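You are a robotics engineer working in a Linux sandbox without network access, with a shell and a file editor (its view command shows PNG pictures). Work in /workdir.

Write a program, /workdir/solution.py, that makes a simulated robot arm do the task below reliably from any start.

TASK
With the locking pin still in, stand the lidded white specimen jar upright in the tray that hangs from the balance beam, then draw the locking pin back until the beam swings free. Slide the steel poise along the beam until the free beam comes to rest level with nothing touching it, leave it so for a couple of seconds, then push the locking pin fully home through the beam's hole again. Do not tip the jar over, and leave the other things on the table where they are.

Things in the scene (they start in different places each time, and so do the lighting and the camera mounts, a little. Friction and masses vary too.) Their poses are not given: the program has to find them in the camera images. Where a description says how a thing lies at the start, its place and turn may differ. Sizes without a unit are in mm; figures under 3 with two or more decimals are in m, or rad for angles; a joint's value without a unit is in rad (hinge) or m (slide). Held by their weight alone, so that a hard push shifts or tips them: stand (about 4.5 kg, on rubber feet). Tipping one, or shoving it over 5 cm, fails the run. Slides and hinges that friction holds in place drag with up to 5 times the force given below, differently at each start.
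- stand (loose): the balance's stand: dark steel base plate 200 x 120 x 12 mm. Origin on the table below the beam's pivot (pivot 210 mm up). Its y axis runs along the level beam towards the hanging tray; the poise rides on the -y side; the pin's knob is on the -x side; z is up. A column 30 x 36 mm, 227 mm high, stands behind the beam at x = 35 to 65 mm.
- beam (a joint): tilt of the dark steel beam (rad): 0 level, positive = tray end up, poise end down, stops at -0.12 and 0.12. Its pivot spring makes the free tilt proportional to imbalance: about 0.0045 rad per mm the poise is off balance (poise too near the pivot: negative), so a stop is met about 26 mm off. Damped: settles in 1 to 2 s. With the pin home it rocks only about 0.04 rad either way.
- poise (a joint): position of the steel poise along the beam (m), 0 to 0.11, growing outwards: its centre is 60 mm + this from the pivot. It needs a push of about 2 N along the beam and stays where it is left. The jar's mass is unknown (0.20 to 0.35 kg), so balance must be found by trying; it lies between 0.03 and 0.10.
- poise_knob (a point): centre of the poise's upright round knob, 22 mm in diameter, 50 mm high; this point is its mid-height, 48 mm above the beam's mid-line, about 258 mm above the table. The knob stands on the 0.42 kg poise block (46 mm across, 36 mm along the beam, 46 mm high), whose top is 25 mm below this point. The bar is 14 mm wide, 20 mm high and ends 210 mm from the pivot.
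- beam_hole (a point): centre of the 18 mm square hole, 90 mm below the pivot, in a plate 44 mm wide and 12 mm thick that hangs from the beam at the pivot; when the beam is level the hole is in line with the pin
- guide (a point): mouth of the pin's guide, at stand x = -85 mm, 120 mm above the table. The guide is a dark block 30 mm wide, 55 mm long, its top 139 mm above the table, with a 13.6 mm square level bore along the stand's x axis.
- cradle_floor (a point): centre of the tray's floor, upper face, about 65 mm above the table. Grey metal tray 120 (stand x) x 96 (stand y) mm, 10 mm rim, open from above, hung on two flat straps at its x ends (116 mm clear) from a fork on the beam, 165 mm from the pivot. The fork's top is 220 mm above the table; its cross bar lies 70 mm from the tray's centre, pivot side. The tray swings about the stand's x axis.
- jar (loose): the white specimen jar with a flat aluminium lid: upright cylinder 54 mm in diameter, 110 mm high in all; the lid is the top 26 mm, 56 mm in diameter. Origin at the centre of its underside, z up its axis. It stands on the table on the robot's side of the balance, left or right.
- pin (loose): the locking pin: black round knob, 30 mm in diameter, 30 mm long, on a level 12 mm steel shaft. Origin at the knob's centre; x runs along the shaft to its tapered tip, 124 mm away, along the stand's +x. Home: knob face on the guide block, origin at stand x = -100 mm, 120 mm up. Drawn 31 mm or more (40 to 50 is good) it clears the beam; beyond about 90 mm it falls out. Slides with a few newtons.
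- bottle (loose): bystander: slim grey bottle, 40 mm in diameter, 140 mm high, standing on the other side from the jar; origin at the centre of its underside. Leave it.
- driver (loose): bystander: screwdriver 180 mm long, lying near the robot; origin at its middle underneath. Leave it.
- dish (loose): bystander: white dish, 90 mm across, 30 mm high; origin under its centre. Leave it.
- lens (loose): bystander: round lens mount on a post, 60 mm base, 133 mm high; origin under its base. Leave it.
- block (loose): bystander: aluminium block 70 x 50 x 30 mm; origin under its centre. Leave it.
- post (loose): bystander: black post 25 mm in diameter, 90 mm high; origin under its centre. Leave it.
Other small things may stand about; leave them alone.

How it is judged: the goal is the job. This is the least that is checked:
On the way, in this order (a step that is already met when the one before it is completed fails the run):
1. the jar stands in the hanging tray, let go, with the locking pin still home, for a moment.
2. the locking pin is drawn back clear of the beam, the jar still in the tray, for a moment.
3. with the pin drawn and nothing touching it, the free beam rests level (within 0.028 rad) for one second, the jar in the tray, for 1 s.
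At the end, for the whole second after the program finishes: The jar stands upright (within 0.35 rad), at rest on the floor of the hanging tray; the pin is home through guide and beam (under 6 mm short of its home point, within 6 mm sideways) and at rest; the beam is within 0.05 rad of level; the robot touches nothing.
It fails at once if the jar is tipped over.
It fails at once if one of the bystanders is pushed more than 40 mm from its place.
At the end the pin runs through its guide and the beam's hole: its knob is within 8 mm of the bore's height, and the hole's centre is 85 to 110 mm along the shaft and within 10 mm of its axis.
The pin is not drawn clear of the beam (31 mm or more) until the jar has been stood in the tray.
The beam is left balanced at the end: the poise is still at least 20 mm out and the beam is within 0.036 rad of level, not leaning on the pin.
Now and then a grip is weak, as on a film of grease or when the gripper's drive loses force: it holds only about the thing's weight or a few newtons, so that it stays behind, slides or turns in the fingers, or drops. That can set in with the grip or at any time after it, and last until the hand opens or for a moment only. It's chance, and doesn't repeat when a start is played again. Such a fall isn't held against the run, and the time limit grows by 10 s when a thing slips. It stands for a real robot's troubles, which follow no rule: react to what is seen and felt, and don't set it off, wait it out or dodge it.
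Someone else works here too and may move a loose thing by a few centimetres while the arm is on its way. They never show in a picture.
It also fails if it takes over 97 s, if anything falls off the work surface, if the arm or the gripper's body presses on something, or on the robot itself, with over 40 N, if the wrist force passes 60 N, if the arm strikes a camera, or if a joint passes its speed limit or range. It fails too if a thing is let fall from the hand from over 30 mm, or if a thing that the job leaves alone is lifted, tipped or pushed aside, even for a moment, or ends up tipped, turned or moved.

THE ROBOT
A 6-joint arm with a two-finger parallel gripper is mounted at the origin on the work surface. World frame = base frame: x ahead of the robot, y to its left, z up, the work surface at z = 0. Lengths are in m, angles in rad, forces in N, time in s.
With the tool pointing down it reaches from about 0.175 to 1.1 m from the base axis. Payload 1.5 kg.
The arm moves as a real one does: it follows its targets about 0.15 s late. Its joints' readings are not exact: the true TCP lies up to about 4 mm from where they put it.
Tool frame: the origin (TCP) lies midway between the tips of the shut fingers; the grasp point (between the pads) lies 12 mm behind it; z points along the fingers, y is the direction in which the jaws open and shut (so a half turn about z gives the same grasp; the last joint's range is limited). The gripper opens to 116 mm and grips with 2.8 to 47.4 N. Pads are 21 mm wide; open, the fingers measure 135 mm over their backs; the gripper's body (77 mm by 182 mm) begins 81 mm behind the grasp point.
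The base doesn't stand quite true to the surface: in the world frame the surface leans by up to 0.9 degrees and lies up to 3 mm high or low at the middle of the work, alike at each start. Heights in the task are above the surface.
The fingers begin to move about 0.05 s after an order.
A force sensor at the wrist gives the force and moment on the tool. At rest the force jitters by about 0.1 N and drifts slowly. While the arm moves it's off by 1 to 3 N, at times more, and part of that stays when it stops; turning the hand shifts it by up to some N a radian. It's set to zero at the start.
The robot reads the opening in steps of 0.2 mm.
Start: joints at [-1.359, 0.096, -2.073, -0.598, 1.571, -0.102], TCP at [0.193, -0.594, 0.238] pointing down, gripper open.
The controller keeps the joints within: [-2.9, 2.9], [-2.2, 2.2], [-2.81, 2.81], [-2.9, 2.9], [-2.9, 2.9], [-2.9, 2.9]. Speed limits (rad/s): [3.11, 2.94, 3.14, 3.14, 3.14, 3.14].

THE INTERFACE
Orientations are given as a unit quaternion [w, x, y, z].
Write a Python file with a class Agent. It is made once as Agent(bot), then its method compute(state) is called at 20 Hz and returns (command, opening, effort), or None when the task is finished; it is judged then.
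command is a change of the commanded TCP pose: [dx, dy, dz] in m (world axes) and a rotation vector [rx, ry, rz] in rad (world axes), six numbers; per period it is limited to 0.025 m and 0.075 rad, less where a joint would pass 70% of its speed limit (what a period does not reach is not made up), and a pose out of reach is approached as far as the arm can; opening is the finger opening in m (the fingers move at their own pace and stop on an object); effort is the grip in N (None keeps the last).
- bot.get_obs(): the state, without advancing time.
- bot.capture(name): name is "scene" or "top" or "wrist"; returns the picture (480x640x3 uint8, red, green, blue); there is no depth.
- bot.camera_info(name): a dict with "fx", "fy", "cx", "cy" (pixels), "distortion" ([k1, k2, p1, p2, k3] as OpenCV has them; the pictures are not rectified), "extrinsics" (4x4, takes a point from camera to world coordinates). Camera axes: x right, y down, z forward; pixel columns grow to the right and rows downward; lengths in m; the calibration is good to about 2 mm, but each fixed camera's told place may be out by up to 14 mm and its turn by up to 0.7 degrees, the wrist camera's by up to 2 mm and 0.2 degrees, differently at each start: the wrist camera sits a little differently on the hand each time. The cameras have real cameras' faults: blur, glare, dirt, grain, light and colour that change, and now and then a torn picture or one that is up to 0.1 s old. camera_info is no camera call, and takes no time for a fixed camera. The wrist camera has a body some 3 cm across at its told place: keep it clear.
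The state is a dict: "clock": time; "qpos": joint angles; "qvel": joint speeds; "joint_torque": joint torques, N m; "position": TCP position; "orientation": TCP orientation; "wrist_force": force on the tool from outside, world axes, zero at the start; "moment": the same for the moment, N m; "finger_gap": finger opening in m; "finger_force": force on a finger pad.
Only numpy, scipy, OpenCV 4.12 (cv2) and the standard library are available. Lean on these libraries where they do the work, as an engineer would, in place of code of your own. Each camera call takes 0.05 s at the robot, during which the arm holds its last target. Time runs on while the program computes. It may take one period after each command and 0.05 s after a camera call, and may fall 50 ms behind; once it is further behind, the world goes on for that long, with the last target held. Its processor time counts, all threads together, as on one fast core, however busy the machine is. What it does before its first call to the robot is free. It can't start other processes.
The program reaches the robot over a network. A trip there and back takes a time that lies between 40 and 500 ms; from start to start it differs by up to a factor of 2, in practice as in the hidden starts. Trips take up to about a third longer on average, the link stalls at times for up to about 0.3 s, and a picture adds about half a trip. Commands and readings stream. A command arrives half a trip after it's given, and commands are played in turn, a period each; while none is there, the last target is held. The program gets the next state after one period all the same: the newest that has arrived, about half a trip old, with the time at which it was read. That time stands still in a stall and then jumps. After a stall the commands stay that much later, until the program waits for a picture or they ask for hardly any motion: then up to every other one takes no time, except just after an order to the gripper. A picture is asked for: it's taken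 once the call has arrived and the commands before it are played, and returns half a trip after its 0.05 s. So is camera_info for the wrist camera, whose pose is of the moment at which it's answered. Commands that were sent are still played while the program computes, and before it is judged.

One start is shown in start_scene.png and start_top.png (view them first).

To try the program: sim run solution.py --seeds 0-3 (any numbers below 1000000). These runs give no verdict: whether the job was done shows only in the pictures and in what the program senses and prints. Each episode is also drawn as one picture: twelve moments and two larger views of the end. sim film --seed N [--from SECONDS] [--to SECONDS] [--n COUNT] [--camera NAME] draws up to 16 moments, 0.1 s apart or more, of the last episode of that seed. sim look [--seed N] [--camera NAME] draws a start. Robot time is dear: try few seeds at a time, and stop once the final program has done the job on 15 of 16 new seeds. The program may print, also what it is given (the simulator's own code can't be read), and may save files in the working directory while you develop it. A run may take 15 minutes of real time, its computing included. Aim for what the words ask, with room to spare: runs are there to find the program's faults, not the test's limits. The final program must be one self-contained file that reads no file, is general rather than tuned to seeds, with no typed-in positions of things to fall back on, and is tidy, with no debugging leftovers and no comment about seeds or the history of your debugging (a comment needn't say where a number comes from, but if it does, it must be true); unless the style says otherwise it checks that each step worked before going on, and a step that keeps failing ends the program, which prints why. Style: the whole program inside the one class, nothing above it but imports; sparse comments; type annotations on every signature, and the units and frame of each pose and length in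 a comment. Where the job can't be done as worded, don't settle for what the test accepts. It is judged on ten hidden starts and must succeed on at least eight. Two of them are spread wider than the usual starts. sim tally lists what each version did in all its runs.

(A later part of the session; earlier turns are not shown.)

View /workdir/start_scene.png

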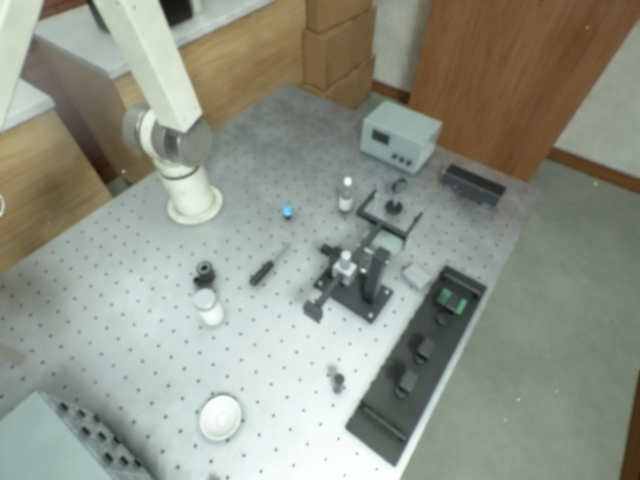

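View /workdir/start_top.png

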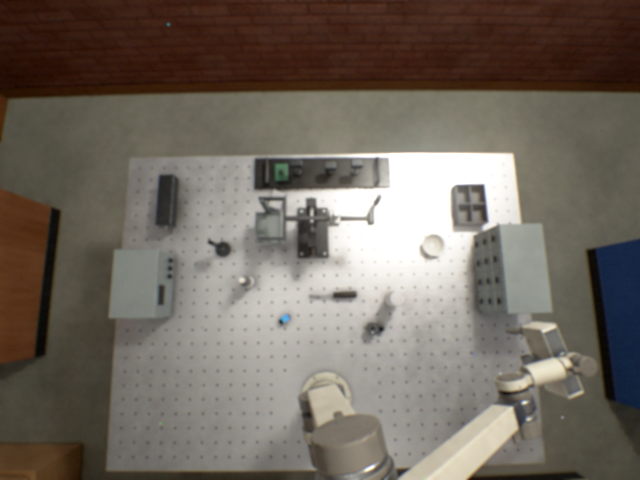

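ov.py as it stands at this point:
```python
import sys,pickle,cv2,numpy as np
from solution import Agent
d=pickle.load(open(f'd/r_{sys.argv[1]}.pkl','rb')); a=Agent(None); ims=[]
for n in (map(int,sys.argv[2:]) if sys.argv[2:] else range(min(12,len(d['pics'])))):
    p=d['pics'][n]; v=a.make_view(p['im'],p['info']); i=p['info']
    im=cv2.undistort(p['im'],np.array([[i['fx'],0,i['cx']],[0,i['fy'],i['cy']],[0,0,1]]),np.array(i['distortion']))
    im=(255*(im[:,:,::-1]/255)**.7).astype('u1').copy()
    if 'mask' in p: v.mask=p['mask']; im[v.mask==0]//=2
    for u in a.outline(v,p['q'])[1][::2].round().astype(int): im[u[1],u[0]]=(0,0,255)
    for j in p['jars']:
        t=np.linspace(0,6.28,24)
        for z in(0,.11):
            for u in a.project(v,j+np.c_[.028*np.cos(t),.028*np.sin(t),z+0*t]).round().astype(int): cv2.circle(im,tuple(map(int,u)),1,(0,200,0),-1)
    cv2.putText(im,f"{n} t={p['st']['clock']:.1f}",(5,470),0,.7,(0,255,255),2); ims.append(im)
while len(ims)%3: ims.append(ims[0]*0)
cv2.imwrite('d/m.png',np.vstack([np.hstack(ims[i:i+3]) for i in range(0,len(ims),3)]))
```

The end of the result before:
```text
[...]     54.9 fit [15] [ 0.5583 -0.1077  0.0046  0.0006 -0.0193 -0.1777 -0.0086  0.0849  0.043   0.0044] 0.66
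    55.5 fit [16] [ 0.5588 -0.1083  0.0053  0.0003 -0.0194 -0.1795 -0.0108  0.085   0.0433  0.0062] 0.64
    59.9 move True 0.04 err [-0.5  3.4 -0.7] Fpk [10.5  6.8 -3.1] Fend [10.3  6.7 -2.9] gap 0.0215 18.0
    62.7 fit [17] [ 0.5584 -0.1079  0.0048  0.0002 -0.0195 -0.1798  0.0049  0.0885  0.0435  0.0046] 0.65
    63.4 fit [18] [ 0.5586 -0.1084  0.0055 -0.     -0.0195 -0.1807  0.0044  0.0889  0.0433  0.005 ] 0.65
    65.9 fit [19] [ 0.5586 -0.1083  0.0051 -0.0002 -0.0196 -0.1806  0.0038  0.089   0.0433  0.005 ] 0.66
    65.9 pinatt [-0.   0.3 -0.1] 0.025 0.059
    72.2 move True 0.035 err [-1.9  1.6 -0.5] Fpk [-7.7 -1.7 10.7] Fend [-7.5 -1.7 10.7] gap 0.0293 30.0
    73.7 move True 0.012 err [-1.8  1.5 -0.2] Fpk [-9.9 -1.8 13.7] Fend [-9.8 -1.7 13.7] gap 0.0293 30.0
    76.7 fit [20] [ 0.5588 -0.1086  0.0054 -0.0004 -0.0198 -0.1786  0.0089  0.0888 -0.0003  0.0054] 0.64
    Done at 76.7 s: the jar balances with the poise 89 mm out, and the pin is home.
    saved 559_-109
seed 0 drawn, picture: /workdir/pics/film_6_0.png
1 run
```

```bash
cd /workdir; cat > fl.py <<'E'
import pickle,numpy as np,sys
from scipy.spatial.transform import Rotation as R
np.set_printoptions(precision=1,suppress=True,linewidth=170,floatmode='fixed')
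d=pickle.load(open(f'd/r_{sys.argv[1]}.pkl','rb'));q=d['pics'][-1]['q'];S=R.from_euler('xyz',q[3:6]).inv()
for w in sys.argv[2:]:
  a,b=map(float,w.split('-'));f0=None;print()
  for s,t,o,e in d['log'][::3]:
    if a<s['clock']<b:
        if f0 is None:f0=s['wrist_force']
        print(f"{s['clock']:.2f}",S.apply(s['position']-q[:3])*1000,S.apply(t-q[:3])*1000,S.apply(s['wrist_force']-f0),round(s['finger_gap']*1000,1),round(s['finger_force'],1))
E
python3 fl.py 559_-109 27.5-34 38.5-43.5 68-74.5;python3 ov.py 559_-109 10 11 13 15 18 20
```

View /workdir/d/m.png

```text

27.61 [-115.8    1.3  161.3] [-111.4    3.0  136.2] [0.0 0.0 0.0] 60.1 0.0
27.77 [-111.5   -0.2  149.9] [-108.6    3.1  124.9] [-0.3 -0.0 -0.3] 60.1 0.0
27.92 [-108.7    0.5  138.5] [-105.8    3.1  113.7] [ 0.5 -0.7 -0.8] 60.1 0.0
28.07 [-107.5    2.0  125.4] [-104.4    3.1  108.0] [-0.0 -0.2 -0.0] 60.1 0.0
28.22 [-105.6    2.6  114.7] [-104.4    3.1  108.0] [-0.5  0.2 -0.8] 60.1 0.0
28.38 [-105.1    3.0  108.2] [-104.4    3.1  108.0] [ 0.1 -0.2 -0.7] 60.1 0.0
28.42 [-104.9    2.9  108.2] [-104.4    3.1  108.0] [-0.3 -0.3 -0.5] 60.1 0.0
28.68 [-104.4    2.8  108.6] [-104.4    3.1  108.0] [-0.1 -0.2 -0.6] 60.1 0.0
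28.83 [-104.4    2.8  108.6] [-104.4    3.1  108.0] [ 0.0 -0.1 -0.7] 60.1 0.0
28.98 [-104.4    2.8  108.6] [-104.4    3.1  108.0] [-0.1 -0.1 -0.7] 57.2 0.0
29.13 [-104.4    2.8  108.6] [-104.4    3.1  108.0] [-0.1 -0.2 -0.6] 38.3 0.0
29.28 [-104.4    3.2  108.6] [-104.4    3.6  108.2] [-4.3  4.4  2.1] 29.7 6.0
29.43 [-104.4    3.2  108.6] [-104.4    4.3  108.4] [-4.6  2.5  2.4] 29.7 6.0
29.58 [-104.4    3.3  108.6] [-104.4    4.9  108.6] [-5.3  0.4  2.8] 29.3 30.0
29.73 [-104.5    3.6  108.5] [-104.4    5.0  108.6] [-5.0 -2.2  2.8] 29.3 30.0
29.86 [-104.5    3.8  108.5] [-106.1    4.9  108.6] [-4.7 -3.1  2.5] 29.3 30.0
30.03 [-104.5    3.9  108.4] [-111.1    4.9  108.6] [-4.9 -3.8  2.5] 29.3 30.0
30.15 [-104.6    4.0  108.4] [-116.1    4.9  108.6] [-0.1 -2.9  0.5] 29.3 30.0
30.33 [-109.2    5.4  108.8] [-121.2    4.9  108.6] [ 1.0 -5.8 -1.9] 29.3 30.0
30.48 [-113.1    5.6  109.6] [-126.2    4.9  108.6] [ 2.1 -9.0 -2.8] 29.3 30.1
30.60 [-115.7    5.4  109.9] [-131.3    4.9  108.6] [ 2.2 -8.2 -3.1] 29.3 30.1
30.77 [-121.0    5.4  110.0] [-136.3    4.8  108.7] [ 1.4 -7.2 -3.4] 29.3 30.1
30.93 [-126.0    5.3  110.3] [-141.4    4.8  108.7] [ 1.2 -7.1 -3.6] 29.3 30.1
31.08 [-131.5    5.3  110.2] [-143.0    4.8  108.7] [ 1.3 -6.8 -3.4] 29.3 30.1
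31.21 [-135.5    5.2  110.4] [-143.0    4.8  108.7] [ 2.0 -7.1 -3.2] 29.3 30.1
31.38 [-140.4    5.2  110.4] [-143.0    4.8  108.7] [ 1.5 -6.8 -3.6] 29.3 30.1
31.51 [-141.2    5.2  110.5] [-143.0    4.8  108.7] [ 1.8 -6.6 -3.4] 29.3 30.1
31.68 [-141.2    5.2  110.5] [-143.0    4.8  108.7] [ 1.8 -6.7 -3.4] 29.3 30.1
31.82 [-141.2    5.1  110.5] [-143.0    4.8  108.7] [ 1.9 -6.7 -3.4] 29.3 30.1
31.82 [-141.2    5.1  110.5] [-144.2    4.8  108.7] [ 1.9 -6.7 -3.4] 29.3 30.1
32.13 [-141.2    5.2  110.5] [-145.9    4.8  108.7] [ 1.8 -6.7 -3.4] 29.3 30.1
32.28 [-141.5    5.2  110.5] [-147.6    4.8  108.7] [ 2.1 -7.0 -3.8] 29.3 30.1
32.43 [-143.4    5.2  110.4] [-149.3    4.8  108.7] [ 1.6 -6.7 -3.3] 29.3 30.1
32.58 [-145.1    5.2  110.4] [-149.9    4.8  108.7] [ 1.7 -6.3 -3.3] 29.3 30.1
32.73 [-146.8    5.2  110.4] [-149.9    4.8  108.7] [ 1.7 -6.3 -3.2] 29.3 30.1
32.88 [-148.0    5.2  110.4] [-149.9    4.8  108.7] [ 1.6 -6.5 -3.2] 29.3 30.1
33.01 [-148.1    5.1  110.4] [-149.9    4.8  108.7] [ 1.4 -6.3 -3.3] 29.3 30.1
33.18 [-148.1    5.2  110.4] [-149.9    4.8  108.7] [ 1.6 -6.2 -3.2] 29.3 30.1
33.33 [-148.1    5.1  110.4] [-149.9    4.8  108.7] [ 1.6 -6.3 -3.2] 29.3 30.1
33.48 [-148.1    5.1  110.4] [-149.9    4.8  108.7] [ 1.6 -6.2 -3.2] 29.3 30.1
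33.62 [-148.8    6.1  110.0] [-149.9    4.8  108.7] [ 0.0  0.1 -0.7] 40.4 0.0
33.77 [-149.5    5.6  109.4] [-150.0    4.8  109.2] [ 0.2 -0.4 -0.7] 57.6 0.0
33.92 [-149.7    4.8  109.4] [-153.2    4.8  122.0] [ 0.1 -0.2 -0.5] 59.9 0.0

38.52 [  4.6 -71.4 275.5] [  3.9 -71.0 256.3] [0.0 0.0 0.0] 54.9 0.0
38.67 [  3.9 -71.3 261.2] [  3.9 -71.0 256.3] [-0.1  0.5 -1.4] 54.9 0.0
38.81 [  3.6 -71.2 256.2] [  3.9 -71.0 256.3] [ 0.1  0.3 -0.7] 54.9 0.0
38.96 [  4.0 -71.3 256.8] [  3.9 -71.0 256.3] [ 0.3  0.4 -0.3] 54.9 0.0
39.12 [  4.0 -71.3 256.8] [  3.9 -71.0 256.3] [ 0.1  0.3 -0.4] 54.9 0.0
39.25 [  4.0 -71.3 256.8] [  3.9 -71.0 256.3] [ 0.1  0.3 -0.3] 44.9 0.0
39.40 [  4.0 -71.3 256.8] [  3.9 -71.0 256.3] [ 0.1  0.3 -0.4] 25.8 0.0
39.55 [  4.0 -70.4 256.5] [  3.9 -71.0 256.3] [ 1.6  5.8 -2.5] 21.7 6.0
39.72 [  4.0 -70.4 256.5] [  3.9 -71.0 256.3] [ 1.7  5.6 -2.8] 21.5 18.0
39.85 [  4.0 -70.4 256.5] [  3.9 -71.5 256.2] [ 1.8  5.6 -2.8] 21.5 18.0
40.02 [  4.0 -70.4 256.5] [  3.9 -76.9 255.4] [ 1.8  5.6 -2.8] 21.5 18.0
40.17 [  4.1 -70.3 256.4] [  3.9 -82.7 254.5] [-0.6  4.5 -1.6] 21.5 18.0
40.31 [  4.0 -73.5 255.7] [  3.9 -88.6 253.6] [ 2.2  9.3 -4.9] 21.5 18.0
40.47 [  3.8 -79.1 254.4] [  4.0 -94.5 252.7] [ 8.8  9.3 -1.5] 21.5 18.0
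40.62 [  3.7 -84.7 253.6] [   4.0 -100.3  251.8] [ 9.2  9.3 -0.7] 21.5 18.0
40.77 [  3.9 -90.7 252.9] [   4.0 -106.2  250.9] [ 7.8  9.1 -0.3] 21.5 18.1
40.92 [  3.9 -96.5 251.9] [   4.0 -112.1  250.0] [ 7.6  9.1 -0.3] 21.5 18.1
41.06 [   3.9 -102.1  251.1] [   4.0 -118.0  249.1] [ 7.4  8.6 -0.5] 21.5 18.1
41.22 [   3.9 -108.2  250.0] [   4.0 -123.8  248.2] [ 7.7  8.8 -0.5] 21.5 18.0
41.36 [   3.9 -113.7  249.0] [   4.1 -129.7  247.4] [ 8.1  8.9 -1.3] 21.5 18.0
41.48 [   3.9 -118.6  248.2] [   4.1 -131.7  247.1] [ 8.8  9.4 -2.1] 21.5 18.0
41.67 [   3.9 -125.1  247.1] [   4.1 -131.7  247.1] [ 9.4  8.4 -2.6] 21.5 18.0
41.80 [   3.8 -126.5  246.8] [   4.1 -131.7  247.1] [ 9.5  8.7 -2.6] 21.5 18.0
41.97 [   3.8 -126.5  246.8] [   4.1 -131.7  247.1] [ 9.6  8.5 -2.6] 21.5 18.0
42.11 [   3.9 -126.5  246.8] [   4.1 -131.7  247.1] [ 9.5  8.5 -2.6] 21.5 18.0
42.27 [   3.9 -126.5  246.8] [   4.1 -131.7  247.1] [ 9.5  8.5 -2.6] 21.5 18.0
42.42 [   3.8 -126.5  246.8] [   4.0 -129.9  247.0] [ 9.4  8.4 -2.6] 21.5 18.0
42.56 [   3.8 -126.7  246.7] [   4.1 -131.7  247.1] [ 9.8  9.1 -3.0] 21.5 18.0
42.71 [   3.9 -129.3  246.5] [   4.1 -131.7  247.1] [ 7.7  8.6 -2.6] 21.5 18.0
42.86 [   3.9 -130.6  246.5] [   4.1 -131.7  247.1] [ 7.2  9.0 -2.5] 21.5 18.0
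43.02 [   3.8 -131.1  246.5] [   4.1 -131.7  247.1] [ 5.1  5.4 -1.1] 23.2 2.5
43.16 [   2.8 -133.9  246.1] [   4.1 -131.7  247.1] [ 0.1  0.9 -0.5] 38.9 0.0
43.32 [   4.0 -136.2  247.8] [   4.1 -131.7  247.1] [0.2 0.3 0.1] 57.6 0.0
43.46 [   4.3 -137.0  247.9] [   4.2 -131.7  254.4] [ 0.0  0.7 -0.3] 59.9 0.0

68.12 [-164.7    5.2  166.0] [-159.1    4.1  151.4] [0.0 0.0 0.0] 60.1 0.0
68.28 [-159.9    3.3  160.6] [-156.3    4.1  140.2] [-0.1 -0.2  0.1] 60.1 0.0
68.40 [-157.4    2.3  151.1] [-153.5    4.1  128.9] [ 0.4 -0.3 -0.3] 60.1 0.0
68.58 [-154.5    1.4  137.4] [-150.7    4.1  117.7] [ 0.7 -0.3 -0.2] 60.1 0.0
68.72 [-151.7    1.3  126.1] [-148.5    4.1  108.8] [ 0.6  0.5 -0.1] 60.1 0.0
68.87 [-149.2    1.3  115.5] [-148.3    4.1  108.3] [0.4 0.6 0.0] 60.1 0.0
69.00 [-148.7    2.3  108.4] [-148.3    4.1  108.3] [ 0.4  0.4 -0.3] 60.1 0.0
69.17 [-148.6    3.9  107.6] [-148.3    4.1  108.3] [ 0.5 -0.1  0.3] 60.1 0.0
69.32 [-148.7    4.5  107.6] [-148.3    4.1  108.3] [ 0.5 -0.1  0.0] 60.1 0.0
69.47 [-148.8    4.8  107.5] [-148.3    4.1  108.3] [0.5 0.0 0.0] 48.0 0.0
69.62 [-148.8    4.8  107.5] [-148.3    4.1  108.3] [ 0.6 -0.2  0.1] 29.7 4.2
69.74 [-148.9    4.9  107.5] [-148.3    4.1  108.3] [ 0.6 -0.1  0.3] 29.7 6.0
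69.90 [-148.9    4.9  107.5] [-148.3    4.1  108.3] [ 0.5 -0.1  0.3] 29.7 6.0
70.07 [-148.9    4.9  107.5] [-148.3    4.1  108.3] [ 0.4 -0.1  0.2] 29.3 30.0
70.22 [-148.9    4.9  107.5] [-148.3    4.1  108.3] [ 0.5 -0.2  0.3] 29.3 30.0
70.34 [-148.9    4.9  107.5] [-144.9    4.1  108.3] [ 0.4 -0.1  0.3] 29.3 30.0
70.53 [-148.8    5.0  107.5] [-139.8    4.1  108.3] [ 0.0 -0.3 -0.2] 29.3 30.0
70.67 [-148.2    5.9  106.8] [-134.7    4.0  108.3] [-4.7 -3.6  3.3] 29.3 30.0
70.81 [-143.1    5.8  106.7] [-129.5    4.0  108.3] [-5.5 -2.5  6.3] 29.3 30.0
70.96 [-137.5    5.7  106.9] [-124.4    4.0  108.3] [-5.3 -2.8  6.6] 29.3 30.0
71.12 [-131.7    5.6  107.1] [-119.3    4.0  108.3] [-6.3 -2.8  8.1] 29.3 30.0
71.27 [-126.6    5.5  107.3] [-114.1    4.0  108.3] [-6.5 -2.8  9.0] 29.3 30.0
71.42 [-121.0    5.4  107.5] [-110.7    4.0  108.3] [-6.0 -2.5 10.1] 29.3 30.0
71.55 [-116.5    5.3  107.7] [-110.7    4.0  108.3] [-6.2 -3.0 10.4] 29.3 30.0
71.72 [-113.0    5.2  107.9] [-110.7    4.0  108.3] [-6.0 -3.0 10.5] 29.3 30.0
71.87 [-112.9    5.3  107.8] [-110.7    4.0  108.3] [-6.4 -3.3 11.1] 29.3 30.0
72.03 [-112.9    5.3  107.8] [-110.7    4.0  108.3] [-6.5 -3.2 11.0] 29.3 30.0
72.17 [-112.9    5.3  107.9] [-110.7    4.0  108.3] [-6.5 -3.2 11.2] 29.3 30.0
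72.31 [-112.9    5.3  107.9] [-110.2    4.0  108.3] [-6.5 -3.2 11.1] 29.3 30.0
72.33 [-112.9    5.3  107.8] [-108.5    4.0  108.3] [-6.5 -3.1 11.0] 29.3 30.0
72.62 [-112.6    5.2  107.8] [-106.8    4.0  108.3] [-6.7 -2.2 11.4] 29.3 30.0
72.77 [-111.4    5.3  107.9] [-105.2    4.0  108.3] [-6.1 -3.2 11.2] 29.3 30.0
72.92 [-109.6    5.2  108.0] [-104.1    4.0  108.3] [-6.0 -3.0 10.5] 29.3 30.0
73.05 [-108.1    5.2  108.1] [-104.1    4.0  108.3] [-5.5 -3.2 10.8] 29.3 30.0
73.22 [-106.3    5.2  108.2] [-104.1    4.0  108.3] [-5.7 -3.0 11.0] 29.3 30.0
73.38 [-106.1    5.2  108.1] [-104.1    4.0  108.3] [-8.5 -3.6 14.2] 29.3 30.0
73.53 [-106.1    5.2  108.1] [-104.1    4.0  108.3] [-8.5 -3.7 14.1] 29.3 30.0
73.66 [-106.1    5.2  108.1] [-104.1    4.0  108.3] [-8.5 -3.5 14.1] 29.3 30.0
73.81 [-106.1    5.2  108.1] [-104.1    4.0  108.3] [-8.6 -3.5 14.1] 29.3 30.0
73.97 [-106.2    5.3  107.8] [-104.1    4.0  108.3] [0.2 0.3 0.1] 35.7 0.0
74.09 [-106.0    5.2  107.5] [-104.1    4.0  108.3] [0.5 0.1 0.2] 50.0 0.0
74.28 [-104.6    5.0  108.0] [-104.8    4.0  111.1] [ 0.4 -0.0 -0.0] 59.7 0.0
74.38 [-104.2    5.1  108.1] [-109.1    4.0  128.3] [ 0.4 -0.2  0.2] 60.1 0.0
```

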